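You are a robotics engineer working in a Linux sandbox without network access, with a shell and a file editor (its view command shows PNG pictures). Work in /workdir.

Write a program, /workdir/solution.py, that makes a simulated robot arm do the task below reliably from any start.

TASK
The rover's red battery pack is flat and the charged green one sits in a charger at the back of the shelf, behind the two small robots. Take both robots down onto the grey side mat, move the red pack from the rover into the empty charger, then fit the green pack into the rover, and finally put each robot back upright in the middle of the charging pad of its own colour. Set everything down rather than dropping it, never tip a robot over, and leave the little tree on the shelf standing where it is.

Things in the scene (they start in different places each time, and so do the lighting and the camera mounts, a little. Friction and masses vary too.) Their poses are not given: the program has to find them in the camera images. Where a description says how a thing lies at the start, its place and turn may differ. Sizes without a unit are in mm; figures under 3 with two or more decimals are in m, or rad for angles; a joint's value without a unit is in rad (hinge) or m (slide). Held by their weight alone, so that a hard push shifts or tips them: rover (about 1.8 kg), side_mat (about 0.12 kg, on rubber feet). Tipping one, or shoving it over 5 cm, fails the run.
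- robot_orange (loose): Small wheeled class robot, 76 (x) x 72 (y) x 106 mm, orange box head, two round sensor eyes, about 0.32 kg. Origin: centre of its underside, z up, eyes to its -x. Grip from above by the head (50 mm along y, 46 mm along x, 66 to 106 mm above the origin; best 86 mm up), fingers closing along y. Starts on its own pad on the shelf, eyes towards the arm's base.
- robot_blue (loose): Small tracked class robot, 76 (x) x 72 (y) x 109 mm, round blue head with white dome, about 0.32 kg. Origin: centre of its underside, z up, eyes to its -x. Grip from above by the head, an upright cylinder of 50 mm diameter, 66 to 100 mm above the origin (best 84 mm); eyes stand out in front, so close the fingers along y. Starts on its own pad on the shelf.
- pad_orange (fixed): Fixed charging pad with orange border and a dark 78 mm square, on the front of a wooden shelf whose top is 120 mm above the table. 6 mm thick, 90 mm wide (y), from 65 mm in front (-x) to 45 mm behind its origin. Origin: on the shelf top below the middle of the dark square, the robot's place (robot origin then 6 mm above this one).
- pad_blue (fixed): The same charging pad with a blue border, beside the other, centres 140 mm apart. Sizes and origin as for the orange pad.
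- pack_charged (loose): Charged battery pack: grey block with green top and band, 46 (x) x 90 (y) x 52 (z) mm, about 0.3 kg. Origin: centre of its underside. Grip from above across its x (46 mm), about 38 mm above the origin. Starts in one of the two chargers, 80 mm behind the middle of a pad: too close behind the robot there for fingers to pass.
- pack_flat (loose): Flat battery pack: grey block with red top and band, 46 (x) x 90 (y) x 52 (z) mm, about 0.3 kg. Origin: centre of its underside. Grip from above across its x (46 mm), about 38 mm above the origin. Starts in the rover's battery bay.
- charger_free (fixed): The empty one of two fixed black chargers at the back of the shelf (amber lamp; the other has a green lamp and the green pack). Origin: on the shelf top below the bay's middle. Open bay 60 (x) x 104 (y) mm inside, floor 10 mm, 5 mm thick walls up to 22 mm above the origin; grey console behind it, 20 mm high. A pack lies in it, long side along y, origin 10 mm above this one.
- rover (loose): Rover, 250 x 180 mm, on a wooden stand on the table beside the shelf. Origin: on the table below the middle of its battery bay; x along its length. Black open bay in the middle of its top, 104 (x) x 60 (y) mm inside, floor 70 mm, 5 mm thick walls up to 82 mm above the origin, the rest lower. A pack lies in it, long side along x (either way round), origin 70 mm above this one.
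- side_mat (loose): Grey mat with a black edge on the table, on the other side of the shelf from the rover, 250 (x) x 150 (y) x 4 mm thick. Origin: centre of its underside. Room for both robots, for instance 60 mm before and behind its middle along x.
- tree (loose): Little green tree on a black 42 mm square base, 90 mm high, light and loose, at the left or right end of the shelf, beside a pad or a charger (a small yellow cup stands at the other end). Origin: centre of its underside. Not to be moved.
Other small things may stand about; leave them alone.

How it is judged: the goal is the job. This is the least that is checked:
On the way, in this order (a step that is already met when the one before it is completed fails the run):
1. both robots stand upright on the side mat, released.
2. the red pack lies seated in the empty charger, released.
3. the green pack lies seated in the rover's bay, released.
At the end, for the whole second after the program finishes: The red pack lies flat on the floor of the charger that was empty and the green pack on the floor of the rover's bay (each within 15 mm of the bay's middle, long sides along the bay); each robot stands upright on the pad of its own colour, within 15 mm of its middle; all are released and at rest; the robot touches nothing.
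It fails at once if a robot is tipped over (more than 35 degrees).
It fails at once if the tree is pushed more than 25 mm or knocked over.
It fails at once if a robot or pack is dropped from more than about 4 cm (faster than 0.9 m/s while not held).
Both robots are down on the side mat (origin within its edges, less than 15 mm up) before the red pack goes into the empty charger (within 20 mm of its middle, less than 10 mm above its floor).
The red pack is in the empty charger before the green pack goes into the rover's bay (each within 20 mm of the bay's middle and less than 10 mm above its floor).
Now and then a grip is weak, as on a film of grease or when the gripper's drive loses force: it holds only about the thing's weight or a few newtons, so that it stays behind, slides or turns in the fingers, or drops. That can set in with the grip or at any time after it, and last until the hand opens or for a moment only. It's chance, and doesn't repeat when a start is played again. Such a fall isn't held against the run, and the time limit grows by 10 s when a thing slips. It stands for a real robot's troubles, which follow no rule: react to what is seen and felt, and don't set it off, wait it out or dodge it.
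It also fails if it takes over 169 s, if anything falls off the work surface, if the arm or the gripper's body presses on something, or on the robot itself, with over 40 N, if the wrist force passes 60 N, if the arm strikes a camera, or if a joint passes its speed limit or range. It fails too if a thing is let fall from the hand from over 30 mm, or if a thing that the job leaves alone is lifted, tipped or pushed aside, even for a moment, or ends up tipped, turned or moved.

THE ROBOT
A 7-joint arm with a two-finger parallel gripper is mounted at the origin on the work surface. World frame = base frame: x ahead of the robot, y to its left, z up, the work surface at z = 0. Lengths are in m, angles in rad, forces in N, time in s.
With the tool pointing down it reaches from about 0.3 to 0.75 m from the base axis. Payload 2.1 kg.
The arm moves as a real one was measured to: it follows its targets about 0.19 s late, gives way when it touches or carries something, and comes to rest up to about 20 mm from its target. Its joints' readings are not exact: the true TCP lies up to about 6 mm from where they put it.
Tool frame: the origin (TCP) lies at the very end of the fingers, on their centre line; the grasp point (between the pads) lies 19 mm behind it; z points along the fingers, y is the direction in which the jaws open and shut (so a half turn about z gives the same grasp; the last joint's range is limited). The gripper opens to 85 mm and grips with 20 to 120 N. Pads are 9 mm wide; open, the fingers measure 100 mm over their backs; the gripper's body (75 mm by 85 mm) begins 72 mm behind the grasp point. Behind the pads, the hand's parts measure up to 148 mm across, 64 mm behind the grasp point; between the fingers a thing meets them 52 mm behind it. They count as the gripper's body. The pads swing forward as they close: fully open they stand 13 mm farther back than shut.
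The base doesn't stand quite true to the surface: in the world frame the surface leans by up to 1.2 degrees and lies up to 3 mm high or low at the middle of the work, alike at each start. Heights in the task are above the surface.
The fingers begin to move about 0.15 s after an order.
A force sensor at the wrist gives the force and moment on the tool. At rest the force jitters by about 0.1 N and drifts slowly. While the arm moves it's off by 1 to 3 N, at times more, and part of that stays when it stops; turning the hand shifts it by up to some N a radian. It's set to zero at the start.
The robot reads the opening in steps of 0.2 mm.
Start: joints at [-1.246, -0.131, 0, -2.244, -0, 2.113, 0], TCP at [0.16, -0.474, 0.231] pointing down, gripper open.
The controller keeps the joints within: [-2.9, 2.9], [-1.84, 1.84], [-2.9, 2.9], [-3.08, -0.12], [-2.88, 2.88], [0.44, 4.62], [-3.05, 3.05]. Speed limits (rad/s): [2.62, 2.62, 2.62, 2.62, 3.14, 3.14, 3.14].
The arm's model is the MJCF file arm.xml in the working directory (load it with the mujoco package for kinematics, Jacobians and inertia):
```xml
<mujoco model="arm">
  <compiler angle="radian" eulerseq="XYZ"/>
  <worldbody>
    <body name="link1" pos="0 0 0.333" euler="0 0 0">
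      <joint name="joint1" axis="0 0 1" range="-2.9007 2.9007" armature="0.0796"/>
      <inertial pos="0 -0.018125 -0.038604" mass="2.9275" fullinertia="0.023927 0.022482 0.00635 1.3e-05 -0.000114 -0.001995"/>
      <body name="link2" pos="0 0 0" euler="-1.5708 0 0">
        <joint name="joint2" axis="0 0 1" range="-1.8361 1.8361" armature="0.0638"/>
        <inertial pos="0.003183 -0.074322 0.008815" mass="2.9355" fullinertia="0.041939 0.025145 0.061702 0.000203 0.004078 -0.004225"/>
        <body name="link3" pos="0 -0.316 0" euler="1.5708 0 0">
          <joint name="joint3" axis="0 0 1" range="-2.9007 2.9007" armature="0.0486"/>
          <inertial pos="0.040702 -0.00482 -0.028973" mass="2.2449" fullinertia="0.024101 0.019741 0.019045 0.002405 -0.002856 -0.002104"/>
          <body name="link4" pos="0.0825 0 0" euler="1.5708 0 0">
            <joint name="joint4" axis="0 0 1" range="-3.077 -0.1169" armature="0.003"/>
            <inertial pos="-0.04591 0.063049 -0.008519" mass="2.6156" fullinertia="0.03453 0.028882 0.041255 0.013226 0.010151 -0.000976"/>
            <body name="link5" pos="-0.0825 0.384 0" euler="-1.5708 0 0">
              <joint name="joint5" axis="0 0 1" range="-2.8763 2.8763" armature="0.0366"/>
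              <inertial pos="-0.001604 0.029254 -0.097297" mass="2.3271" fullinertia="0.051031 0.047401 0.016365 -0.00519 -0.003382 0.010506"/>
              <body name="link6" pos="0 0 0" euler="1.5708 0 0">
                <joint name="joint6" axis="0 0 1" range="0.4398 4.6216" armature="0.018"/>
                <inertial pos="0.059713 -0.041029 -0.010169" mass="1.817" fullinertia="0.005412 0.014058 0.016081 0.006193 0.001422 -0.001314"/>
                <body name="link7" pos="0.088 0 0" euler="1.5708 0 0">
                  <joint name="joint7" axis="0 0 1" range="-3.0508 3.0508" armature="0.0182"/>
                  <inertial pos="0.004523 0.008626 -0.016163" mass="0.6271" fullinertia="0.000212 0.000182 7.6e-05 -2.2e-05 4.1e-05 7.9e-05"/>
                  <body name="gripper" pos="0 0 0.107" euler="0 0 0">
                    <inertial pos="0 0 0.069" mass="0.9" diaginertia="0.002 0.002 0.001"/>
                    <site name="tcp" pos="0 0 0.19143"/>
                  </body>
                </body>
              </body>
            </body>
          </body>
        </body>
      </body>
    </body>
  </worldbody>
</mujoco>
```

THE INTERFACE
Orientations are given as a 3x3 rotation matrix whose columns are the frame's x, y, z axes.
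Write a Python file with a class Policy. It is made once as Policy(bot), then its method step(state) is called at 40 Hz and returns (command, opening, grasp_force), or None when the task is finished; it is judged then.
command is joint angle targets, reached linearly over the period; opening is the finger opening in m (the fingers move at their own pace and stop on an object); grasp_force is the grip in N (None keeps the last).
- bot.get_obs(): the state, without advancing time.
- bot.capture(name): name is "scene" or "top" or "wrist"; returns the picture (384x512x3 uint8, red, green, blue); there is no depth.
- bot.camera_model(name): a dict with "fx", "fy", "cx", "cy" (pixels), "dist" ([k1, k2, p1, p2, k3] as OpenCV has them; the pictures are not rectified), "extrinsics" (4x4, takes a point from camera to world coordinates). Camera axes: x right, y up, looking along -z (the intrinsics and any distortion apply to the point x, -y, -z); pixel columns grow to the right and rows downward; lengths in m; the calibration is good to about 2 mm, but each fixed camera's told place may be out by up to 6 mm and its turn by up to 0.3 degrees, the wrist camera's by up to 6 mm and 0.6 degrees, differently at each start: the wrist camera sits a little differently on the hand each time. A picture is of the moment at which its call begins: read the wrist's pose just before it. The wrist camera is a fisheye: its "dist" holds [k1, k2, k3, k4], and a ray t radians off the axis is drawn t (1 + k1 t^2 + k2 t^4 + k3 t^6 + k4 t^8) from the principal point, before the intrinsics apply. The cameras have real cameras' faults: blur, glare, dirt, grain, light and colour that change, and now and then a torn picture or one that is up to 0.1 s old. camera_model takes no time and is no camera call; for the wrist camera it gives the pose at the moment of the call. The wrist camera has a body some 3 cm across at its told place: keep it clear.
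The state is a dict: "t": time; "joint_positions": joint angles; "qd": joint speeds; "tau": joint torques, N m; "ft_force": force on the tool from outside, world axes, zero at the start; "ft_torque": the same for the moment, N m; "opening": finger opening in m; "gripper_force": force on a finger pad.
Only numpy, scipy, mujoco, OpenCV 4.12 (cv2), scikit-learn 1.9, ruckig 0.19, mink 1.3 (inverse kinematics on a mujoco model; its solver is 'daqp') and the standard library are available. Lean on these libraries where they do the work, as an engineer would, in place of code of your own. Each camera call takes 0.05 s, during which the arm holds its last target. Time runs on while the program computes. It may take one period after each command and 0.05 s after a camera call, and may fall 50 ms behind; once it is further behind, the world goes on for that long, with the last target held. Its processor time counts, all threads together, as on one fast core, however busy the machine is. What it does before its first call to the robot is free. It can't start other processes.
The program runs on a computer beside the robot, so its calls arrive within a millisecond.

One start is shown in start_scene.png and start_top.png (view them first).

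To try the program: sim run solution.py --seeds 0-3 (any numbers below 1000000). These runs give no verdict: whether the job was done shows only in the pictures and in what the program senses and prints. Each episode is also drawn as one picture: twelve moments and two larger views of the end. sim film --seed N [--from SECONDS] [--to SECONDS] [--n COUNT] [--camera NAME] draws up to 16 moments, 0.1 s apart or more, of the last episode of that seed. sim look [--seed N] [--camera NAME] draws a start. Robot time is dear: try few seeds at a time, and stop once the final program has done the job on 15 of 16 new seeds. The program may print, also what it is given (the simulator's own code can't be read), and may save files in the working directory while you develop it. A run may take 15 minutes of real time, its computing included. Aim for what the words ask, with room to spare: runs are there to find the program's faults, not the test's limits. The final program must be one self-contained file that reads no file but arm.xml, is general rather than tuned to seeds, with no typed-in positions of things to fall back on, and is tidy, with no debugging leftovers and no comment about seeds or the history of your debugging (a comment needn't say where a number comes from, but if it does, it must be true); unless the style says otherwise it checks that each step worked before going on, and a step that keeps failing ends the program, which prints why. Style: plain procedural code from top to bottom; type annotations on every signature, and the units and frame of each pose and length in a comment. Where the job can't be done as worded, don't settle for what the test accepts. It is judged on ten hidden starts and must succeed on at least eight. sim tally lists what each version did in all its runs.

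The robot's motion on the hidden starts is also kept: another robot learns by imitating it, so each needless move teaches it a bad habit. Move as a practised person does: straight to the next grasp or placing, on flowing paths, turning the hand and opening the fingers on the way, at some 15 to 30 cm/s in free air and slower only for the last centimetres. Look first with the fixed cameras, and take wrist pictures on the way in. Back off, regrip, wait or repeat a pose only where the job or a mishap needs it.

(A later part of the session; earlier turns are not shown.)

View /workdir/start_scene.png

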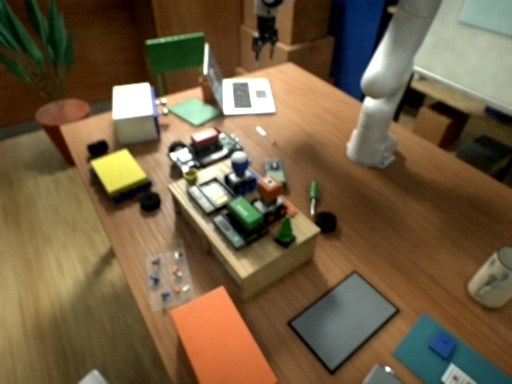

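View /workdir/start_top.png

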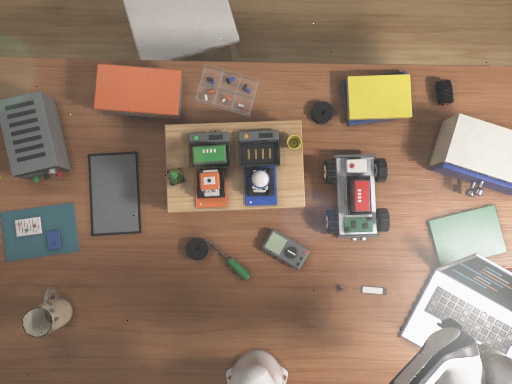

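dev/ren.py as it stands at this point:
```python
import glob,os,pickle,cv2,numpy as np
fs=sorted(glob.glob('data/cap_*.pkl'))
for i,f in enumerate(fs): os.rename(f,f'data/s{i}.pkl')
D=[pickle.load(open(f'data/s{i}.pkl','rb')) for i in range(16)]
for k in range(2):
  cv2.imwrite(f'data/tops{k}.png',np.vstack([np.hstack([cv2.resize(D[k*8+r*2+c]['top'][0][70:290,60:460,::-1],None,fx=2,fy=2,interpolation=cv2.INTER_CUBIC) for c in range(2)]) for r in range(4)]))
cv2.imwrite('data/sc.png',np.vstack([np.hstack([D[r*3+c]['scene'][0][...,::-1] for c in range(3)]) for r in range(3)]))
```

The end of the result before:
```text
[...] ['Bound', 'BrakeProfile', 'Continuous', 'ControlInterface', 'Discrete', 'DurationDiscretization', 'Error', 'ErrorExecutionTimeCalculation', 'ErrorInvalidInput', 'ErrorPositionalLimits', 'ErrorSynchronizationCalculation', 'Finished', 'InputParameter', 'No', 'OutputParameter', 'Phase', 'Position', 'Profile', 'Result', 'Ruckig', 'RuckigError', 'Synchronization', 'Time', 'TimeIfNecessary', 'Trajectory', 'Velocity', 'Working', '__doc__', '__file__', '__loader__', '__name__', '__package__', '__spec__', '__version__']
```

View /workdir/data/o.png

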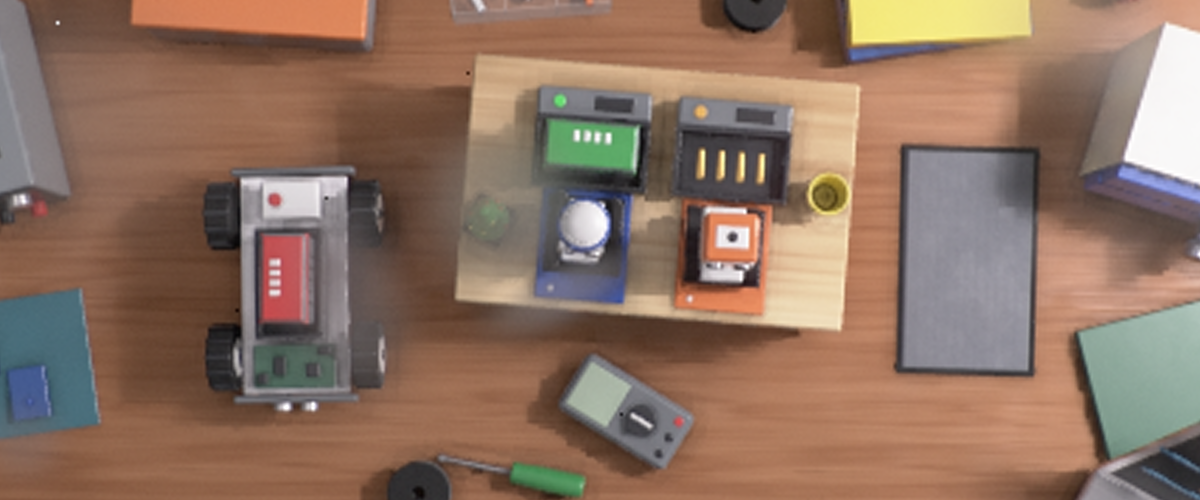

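```bash
cd /workdir; cat > dev/survey.py <<'E'
import numpy as np, pickle, mujoco, mink
M=mujoco.MjModel.from_xml_path('arm.xml'); D=mujoco.MjData(M)
def fk(q):
    D.qpos[:]=q; mujoco.mj_kinematics(M,D); return D.site_xpos[0].copy(),D.site_xmat[0].reshape(3,3).copy()
def Rz(a): return np.array([[np.cos(a),np.sin(a),0],[np.sin(a),-np.cos(a),0],[0,0,-1]])
class Policy:
    def __init__(s,bot):
        s.bot=bot; s.g=s.run(); s.log=[]; s.pics=[]; s.st=bot.get_obs(); s.op=0.085
        s.c=mink.Configuration(M); s.c.update(s.st['joint_positions'])
        s.ft=mink.FrameTask('tcp','site',1,1); s.pt=mink.PostureTask(M,[0,0,.05,0,0,0,0]); s.pt.set_target(np.zeros(7))
        p,R=fk(s.st['joint_positions']); s.x=np.r_[p,np.arctan2(R[1,0],R[0,0])]
    def ik(s,x):
        s.ft.set_target(mink.SE3.from_rotation_and_translation(mink.SO3.from_matrix(Rz(x[3])),x[:3]))
        for i in range(2): s.c.integrate_inplace(mink.solve_ik(s.c,[s.ft,s.pt],1,'daqp',1e-6),1)
        return s.c.q.copy()
    def go(s,x,T,w=1.0):
        x=np.array(x);x0=s.x;n=int(T*40)
        for i in range(1,n+1):
            u=i/n;s.x=x0+(x-x0)*(10*u**3-15*u**4+6*u**5); yield s.ik(s.x)
        for i in range(int(w*40)): yield s.ik(s.x)
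    def pic(s):
        o=s.bot.get_obs();m=s.bot.camera_model('wrist');s.pics.append((o,m,s.bot.capture('wrist')))
    def run(s):
        a=-0.08
        for x,T in [((.565,-.125,.34,a),2.5),((.555,-.125,.27,a),1),((.565,.016,.33,a),1.2),((.565,.016,.27,a),1),((.52,.31,.27,0),2),((.52,.31,.16,0),1.2),((.52,.31,.28,0),1.2),((.635,-.132,.29,a+1.57),2.6),((.645,.008,.26,a+1.57),1.3),((.645,.008,.28,a-1.57),3),((.53,-.39,.3,0),2.5),((.53,-.39,.13,0),1.5)]:
            yield from s.go(x,T); s.pic()
        for op in (0.05,0.0):
            s.op=op; yield from s.go(s.x,.1,1.0); s.pic()
        for d in [(0.003,0,0,0),(0.003,0,0,0),(0,0.003,0,0),(0,0.003,0,0),(0,0,0.003,0),(0,0,0.003,0)]:
            yield from s.go(s.x+d,.2,.5)
        pickle.dump((s.log,s.pics),open('data/survey.pkl','wb'))
    def step(s,st):
        s.st=st;q=next(s.g,None)
        if q is None: return None
        s.log.append((st,q,s.x.copy()))
        return q,s.op,40
E
sim run dev/survey.py --seeds 1; python -c "import matplotlib"; cat > dev/v1.py <<'E'
import pickle,cv2,numpy as np
log,pics=pickle.load(open('data/survey.pkl','rb'))
ims=[p[2][...,::-1] for p in pics]
ims+= [ims[0]*0]*(15-len(ims))
cv2.imwrite('data/o.png',np.vstack([np.hstack(ims[r*3:r*3+3]) for r in range(5)]))
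E
python dev/v1.py
```

View /workdir/data/o.png

```text
seed 1: ran (41.4 s)
  peaks (forces smoothed over 0.04 s; joint_speed as a share of its limit): {'wrist_N': 1.12, 'joint_speed': 0.62}
seed 1 drawn, picture: /workdir/pics/film_17_1.png
1 run
Traceback (most recent call last):
  File "<string>", line 1, in <module>
    import matplotlib
ModuleNotFoundError: No module named 'matplotlib'
```

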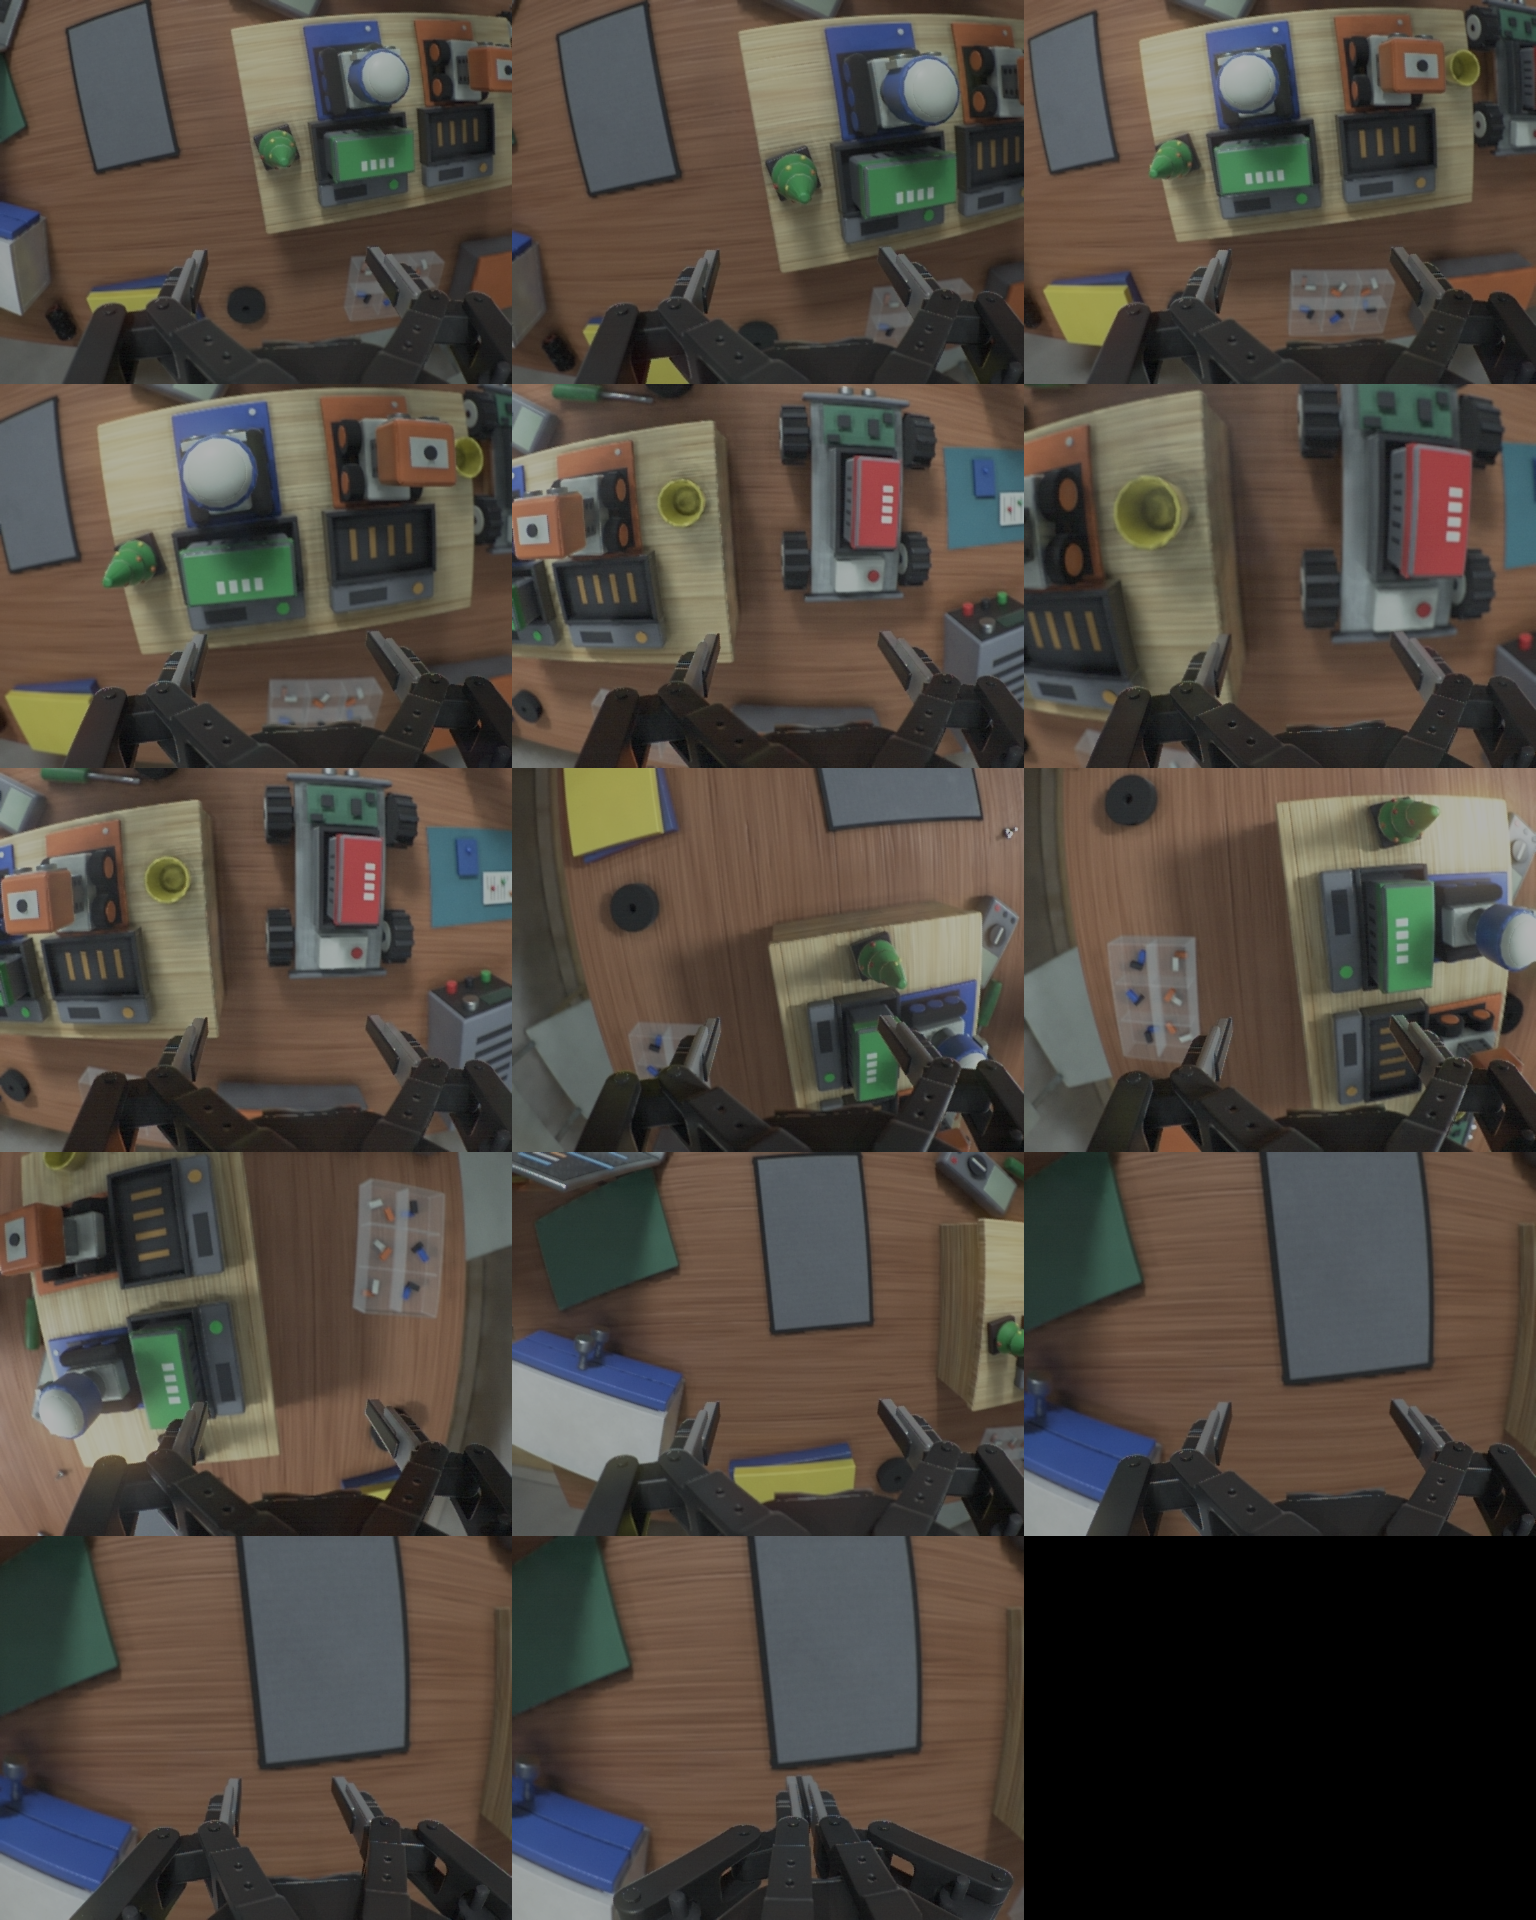

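```bash
cd /workdir; cat > dev/plot.py <<'E'
import numpy as np,cv2
def plot(rows,fn,W=1600,H=230):
    out=[]
    cols=[(0,0,220),(0,160,0),(220,0,0),(0,160,200),(200,0,200),(200,160,0),(0,0,0)]
    for name,t,Y in rows:
        Y=np.asarray(Y).reshape(len(t),-1);im=np.full((H,W,3),255,np.uint8);lo,hi=np.nanmin(Y),np.nanmax(Y)+1e-9
        fx=lambda t_:(60+(t_-t[0])/(t[-1]-t[0])*(W-70));fy=lambda y:H-15-(y-lo)/(hi-lo)*(H-30)
        st=10**np.floor(np.log10((hi-lo)/2)); st*= 2 if (hi-lo)/st>10 else 1
        for y in np.arange(np.ceil(lo/st)*st,hi,st):
            cv2.line(im,(60,int(fy(y))),(W,int(fy(y))),(215,)*3);cv2.putText(im,'%.3g'%round(y,6),(2,int(fy(y))+4),0,.4,(0,0,0))
        for x in np.arange(np.ceil(t[0]),t[-1],1 if t[-1]-t[0]<45 else 2):
            cv2.line(im,(int(fx(x)),0),(int(fx(x)),H),(225,)*3);cv2.putText(im,'%d'%x,(int(fx(x)),H-2),0,.4,(0,0,0))
        for j in range(Y.shape[1]): cv2.polylines(im,[(np.c_[fx(t),fy(Y[:,j])]*8).astype(np.int32)],False,cols[j],1,cv2.LINE_AA,3)
        cv2.putText(im,name,(70,14),0,.5,(0,0,0));out.append(im)
    cv2.imwrite(fn,np.vstack(out))
E
cat > dev/v2.py <<'E'
import pickle,numpy as np,sys
sys.path.insert(0,'dev')
from survey import fk
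from plot import plot
np.set_printoptions(precision=4,suppress=True,linewidth=150)
log,pics=pickle.load(open('data/survey.pkl','rb'))
t=np.array([l[0]['t'] for l in log]);q=np.array([l[0]['joint_positions'] for l in log]);c=np.array([l[1] for l in log]);x=np.array([l[2] for l in log])
p=np.array([fk(a)[0] for a in q]);F=np.array([l[0]['ft_force'] for l in log]);qd=np.array([l[0]['qd'] for l in log])
cd=np.stack([np.interp(t-.19,t+.025,c[:,j]) for j in range(7)],1);xd=np.stack([np.interp(t-.19,t+.025,x[:,j]) for j in range(3)],1)
plot([('p',t,p),('p-xdelayed mm',t,(p-xd)*1e3),('q-cd mrad 1-4',t,(q-cd)[:,:4]*1e3),('q-cd 5-7',t,(q-cd)[:,4:]*1e3),('qd',t,qd),('F',t,F),('op',t,[l[0]['opening'] for l in log])],'data/o.png')
for o,m,_ in pics:
    P,R=fk(o['joint_positions']);T=np.eye(4);T[:3,:3]=R;T[:3,3]=P
    print((np.linalg.inv(T)@m['extrinsics'])[:3].ravel(),o['opening'])
E
python dev/v2.py
```

View /workdir/data/o.png

```text
[ 0.0008 -0.9617 -0.274  -0.0777 -1.     -0.001   0.0005  0.0226 -0.0007  0.274  -0.9617 -0.1712] 0.084968
[ 0.0008 -0.9617 -0.274  -0.0777 -1.     -0.001   0.0005  0.0226 -0.0007  0.274  -0.9617 -0.1712] 0.084968
[ 0.0008 -0.9617 -0.274  -0.0777 -1.     -0.001   0.0005  0.0226 -0.0007  0.274  -0.9617 -0.1712] 0.084968
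[ 0.0008 -0.9617 -0.274  -0.0777 -1.     -0.001   0.0005  0.0226 -0.0007  0.274  -0.9617 -0.1712] 0.084968
[ 0.0008 -0.9617 -0.274  -0.0777 -1.     -0.001   0.0005  0.0226 -0.0007  0.274  -0.9617 -0.1712] 0.084968
[ 0.0008 -0.9617 -0.274  -0.0777 -1.     -0.001   0.0005  0.0226 -0.0007  0.274  -0.9617 -0.1712] 0.084968
[ 0.0008 -0.9617 -0.274  -0.0777 -1.     -0.001   0.0005  0.0226 -0.0007  0.274  -0.9617 -0.1712] 0.084968
[ 0.0008 -0.9617 -0.274  -0.0777 -1.     -0.001   0.0005  0.0226 -0.0007  0.274  -0.9617 -0.1712] 0.084968
[ 0.0008 -0.9617 -0.274  -0.0777 -1.     -0.001   0.0005  0.0226 -0.0007  0.274  -0.9617 -0.1712] 0.084968
[ 0.0008 -0.9617 -0.274  -0.0777 -1.     -0.001   0.0005  0.0226 -0.0007  0.274  -0.9617 -0.1712] 0.084968
[ 0.0008 -0.9617 -0.274  -0.0777 -1.     -0.001   0.0005  0.0226 -0.0007  0.274  -0.9617 -0.1712] 0.084968
[ 0.0008 -0.9617 -0.274  -0.0777 -1.     -0.001   0.0005  0.0226 -0.0007  0.274  -0.9617 -0.1712] 0.084968
[ 0.0008 -0.9617 -0.274  -0.0777 -1.     -0.001   0.0005  0.0226 -0.0007  0.274  -0.9617 -0.1712] 0.050008000000000004
[ 0.0008 -0.9617 -0.274  -0.0777 -1.     -0.001   0.0005  0.0226 -0.0007  0.274  -0.9617 -0.1712] 0.0
```

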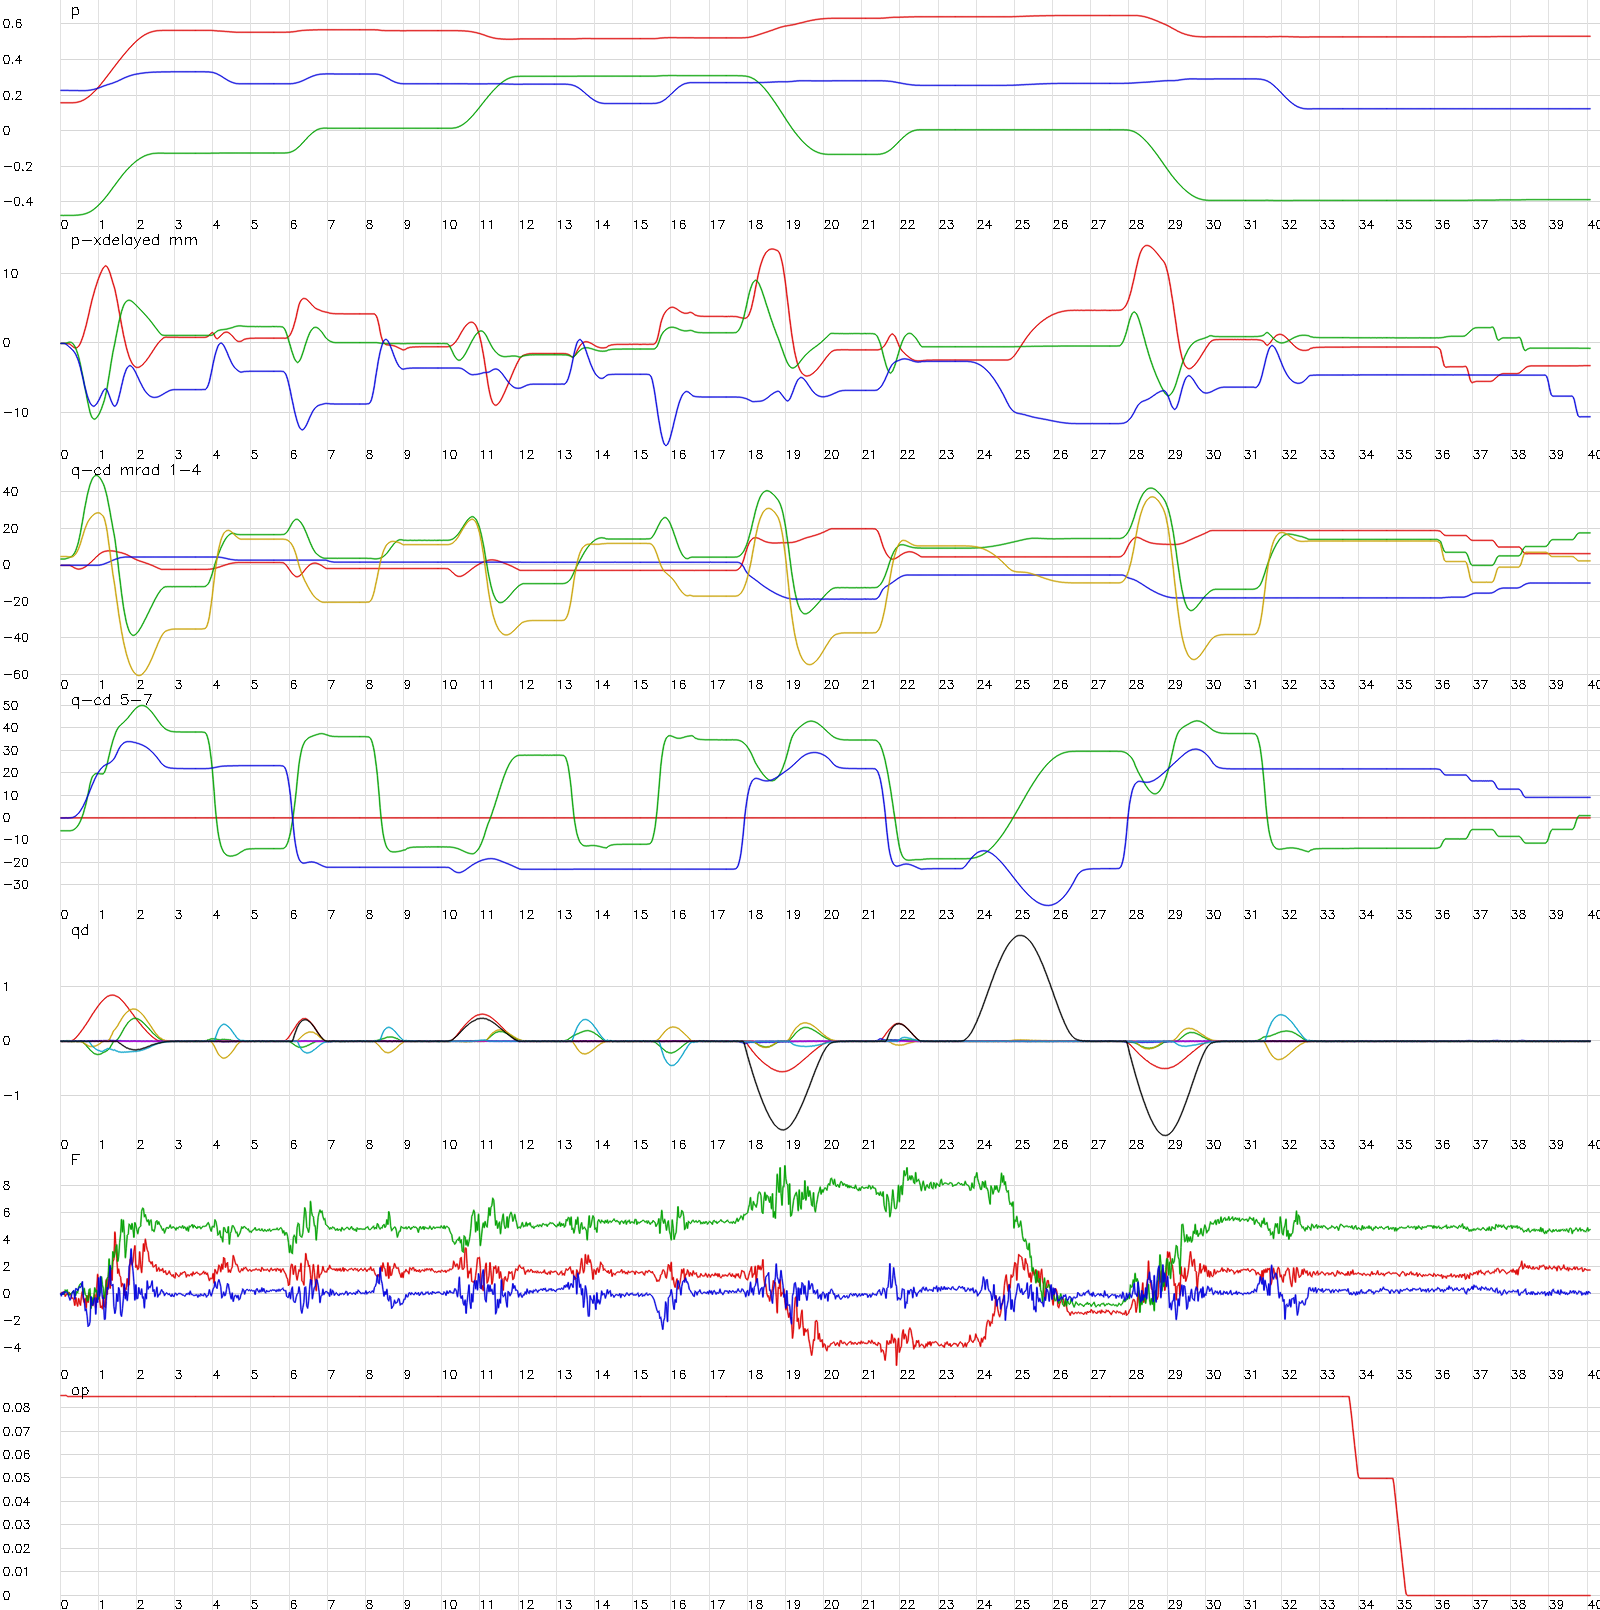

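```bash
cd /workdir; cat > dev/ident.py <<'E'
import pickle,numpy as np,sys,mujoco
sys.path.insert(0,'dev')
from survey import M,D
from plot import plot
from scipy.signal import savgol_filter
from scipy.optimize import least_squares
np.set_printoptions(precision=3,suppress=True,linewidth=150)
log,pics=pickle.load(open('data/survey.pkl','rb'))
t=np.array([l[0]['t'] for l in log]);q=np.array([l[0]['joint_positions'] for l in log]);c=np.array([l[1] for l in log])
qd=np.array([l[0]['qd'] for l in log]);tau=np.array([l[0]['tau'] for l in log])
v=np.gradient(q,t,axis=0);a=np.gradient(v,t,axis=0)
print('q noise',np.std(q[-300:-200],0), 'dt',np.unique(np.round(np.diff(t),4)))
J=[];G=[];I=[]
for i in range(len(t)):
    D.qpos[:]=q[i];D.qvel[:]=0;D.qacc[:]=0;mujoco.mj_inverse(M,D);g=D.qfrc_inverse.copy()
    D.qvel[:]=v[i];D.qacc[:]=a[i];mujoco.mj_inverse(M,D);I.append(D.qfrc_inverse-g);G.append(g)
    jp=np.zeros((3,7));jr=np.zeros((3,7));mujoco.mj_jac(M,D,jp,jr,D.xpos[M.body('gripper').id],M.body('gripper').id);J.append(np.r_[jp,jr])
J=np.array(J);G=np.array(G);I=np.array(I)
plot([('tau-G %d'%j,t,np.c_[(tau-G)[:,j],I[:,j],np.sign(v[:,j])*(abs(v[:,j])>.003)*.3]) for j in range(7)],'data/o.png')
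mv=abs(v)>0.015
def ctrl(p):
    cd=np.stack([np.interp(t-p[0],t+.025,c[:,j]) for j in range(7)],1);e=cd-q
    Kq=p[1:8];Dq=p[8:15];kx=np.repeat(p[15:17],3);dx=np.repeat(p[17:19],3)
    return Kq*e-Dq*v+np.einsum('nij,ni->nj',J,kx*np.einsum('nij,nj->ni',J,e)-dx*np.einsum('nij,nj->ni',J,v))
def res(p): return np.r_[(ctrl(p)-I-p[19:26]*np.sign(v)-p[26:33])[mv],0.3*(p[1:8]-[40,30,50,25,35,25,10]),.05*(p[8:15]-[4,6,5,5,3,2,1])]
r=least_squares(res,np.r_[.03,40,30,50,25,35,25,10,4,6,5,5,3,2,1,400,15,37,2,np.ones(7)*.5,np.zeros(7)],loss='soft_l1',f_scale=.1);p=r.x
print('delay',p[0],'Kq',p[1:8],'Dq',p[8:15],'kx',p[15:19],'fr',p[19:26],'b',p[26:],np.std(r.fun),mv.sum(0))
u=ctrl(p)-I
plot([('ctrl-I %d'%j,t,np.c_[u[:,j],p[26+j]+np.sign(v[:,j])*(abs(v[:,j])>.003)*p[19+j]]) for j in range(7)],'data/o2.png')
E
python dev/ident.py
```

View /workdir/data/o2.png

```text
q noise [0.    0.001 0.    0.001 0.    0.003 0.   ] dt [0.025 0.075]
delay 0.07059569669084316 Kq [40.539 29.105 49.989 23.602 35.    24.353  7.842] Dq [5.499 6.803 5.081 5.395 3.    2.361 0.893] kx [387.813  15.306  34.834   1.983] fr [ 0.935  1.157  0.755  0.934 97.383  0.693  0.493] b [-0.512 -1.929  0.353  1.049 31.354 -0.11   0.021] 0.10235573932142658 [410 491  33 510   0 387 494]
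```

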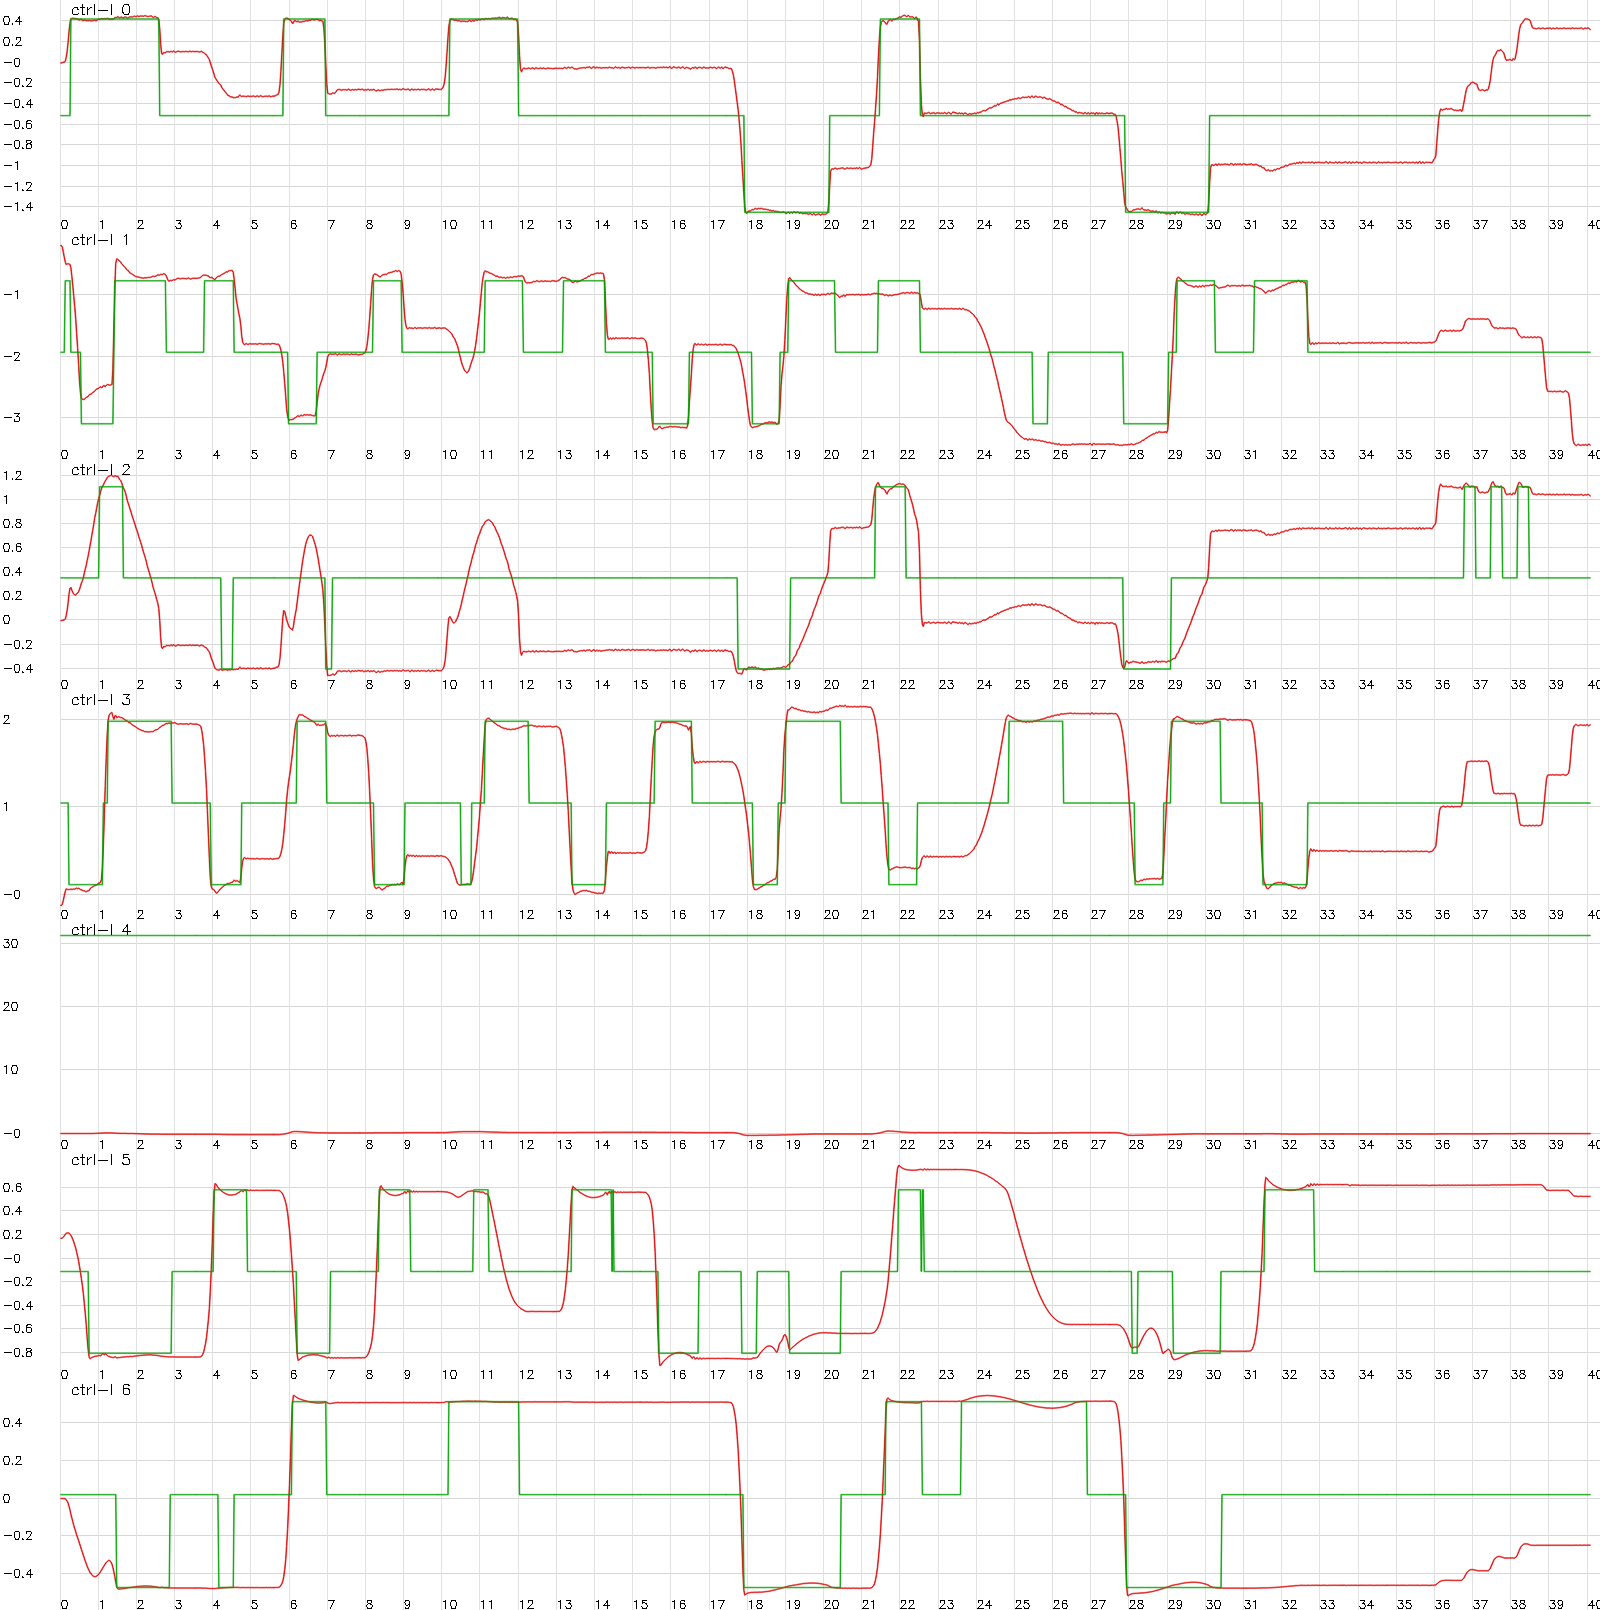

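```bash
cd /workdir; cat > dev/v3.py <<'E'
import pickle,cv2,numpy as np,sys
log,pics=pickle.load(open('data/survey.pkl','rb'))
up=lambda im,s:cv2.resize(im[...,::-1],None,fx=s,fy=s,interpolation=cv2.INTER_CUBIC)
g=lambda im:np.clip((im/255.)**.7*300,0,255).astype(np.uint8)
cv2.imwrite('data/o.png',g(np.vstack([up(pics[3][2][:280,80:500],4),up(pics[5][2][:280,200:480],3).repeat(1,1).__array__()[:,:840].copy() if 0 else np.hstack([up(pics[5][2][:280,200:480],3),up(pics[4][2][:280,0:280],3)])])))
D=[pickle.load(open(f'data/s{i}.pkl','rb')) for i in range(16)]
cv2.imwrite('data/o2.png',g(np.vstack([np.hstack([up(D[r*2+c]['wrist'][0][225:335,130:470],2.4) for c in range(2)]) for r in range(6)])))
from survey import fk
np.set_printoptions(precision=4,suppress=True,linewidth=150)
for d in D[:4]:
    P,R=fk(d['obs']['joint_positions']);T=np.eye(4);T[:3,:3]=R;T[:3,3]=P
    print((np.linalg.inv(T)@d['wrist_m']['extrinsics'])[:3].ravel())
E
PYTHONPATH=dev python dev/v3.py
```

View /workdir/data/o.png

View /workdir/data/o2.png

```text
Traceback (most recent call last):
  File "/workdir/dev/v3.py", line 1, in <module>
    import pickle,cv2,numpy as np,sys
ModuleNotFoundError: No module named 'cv2'
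```

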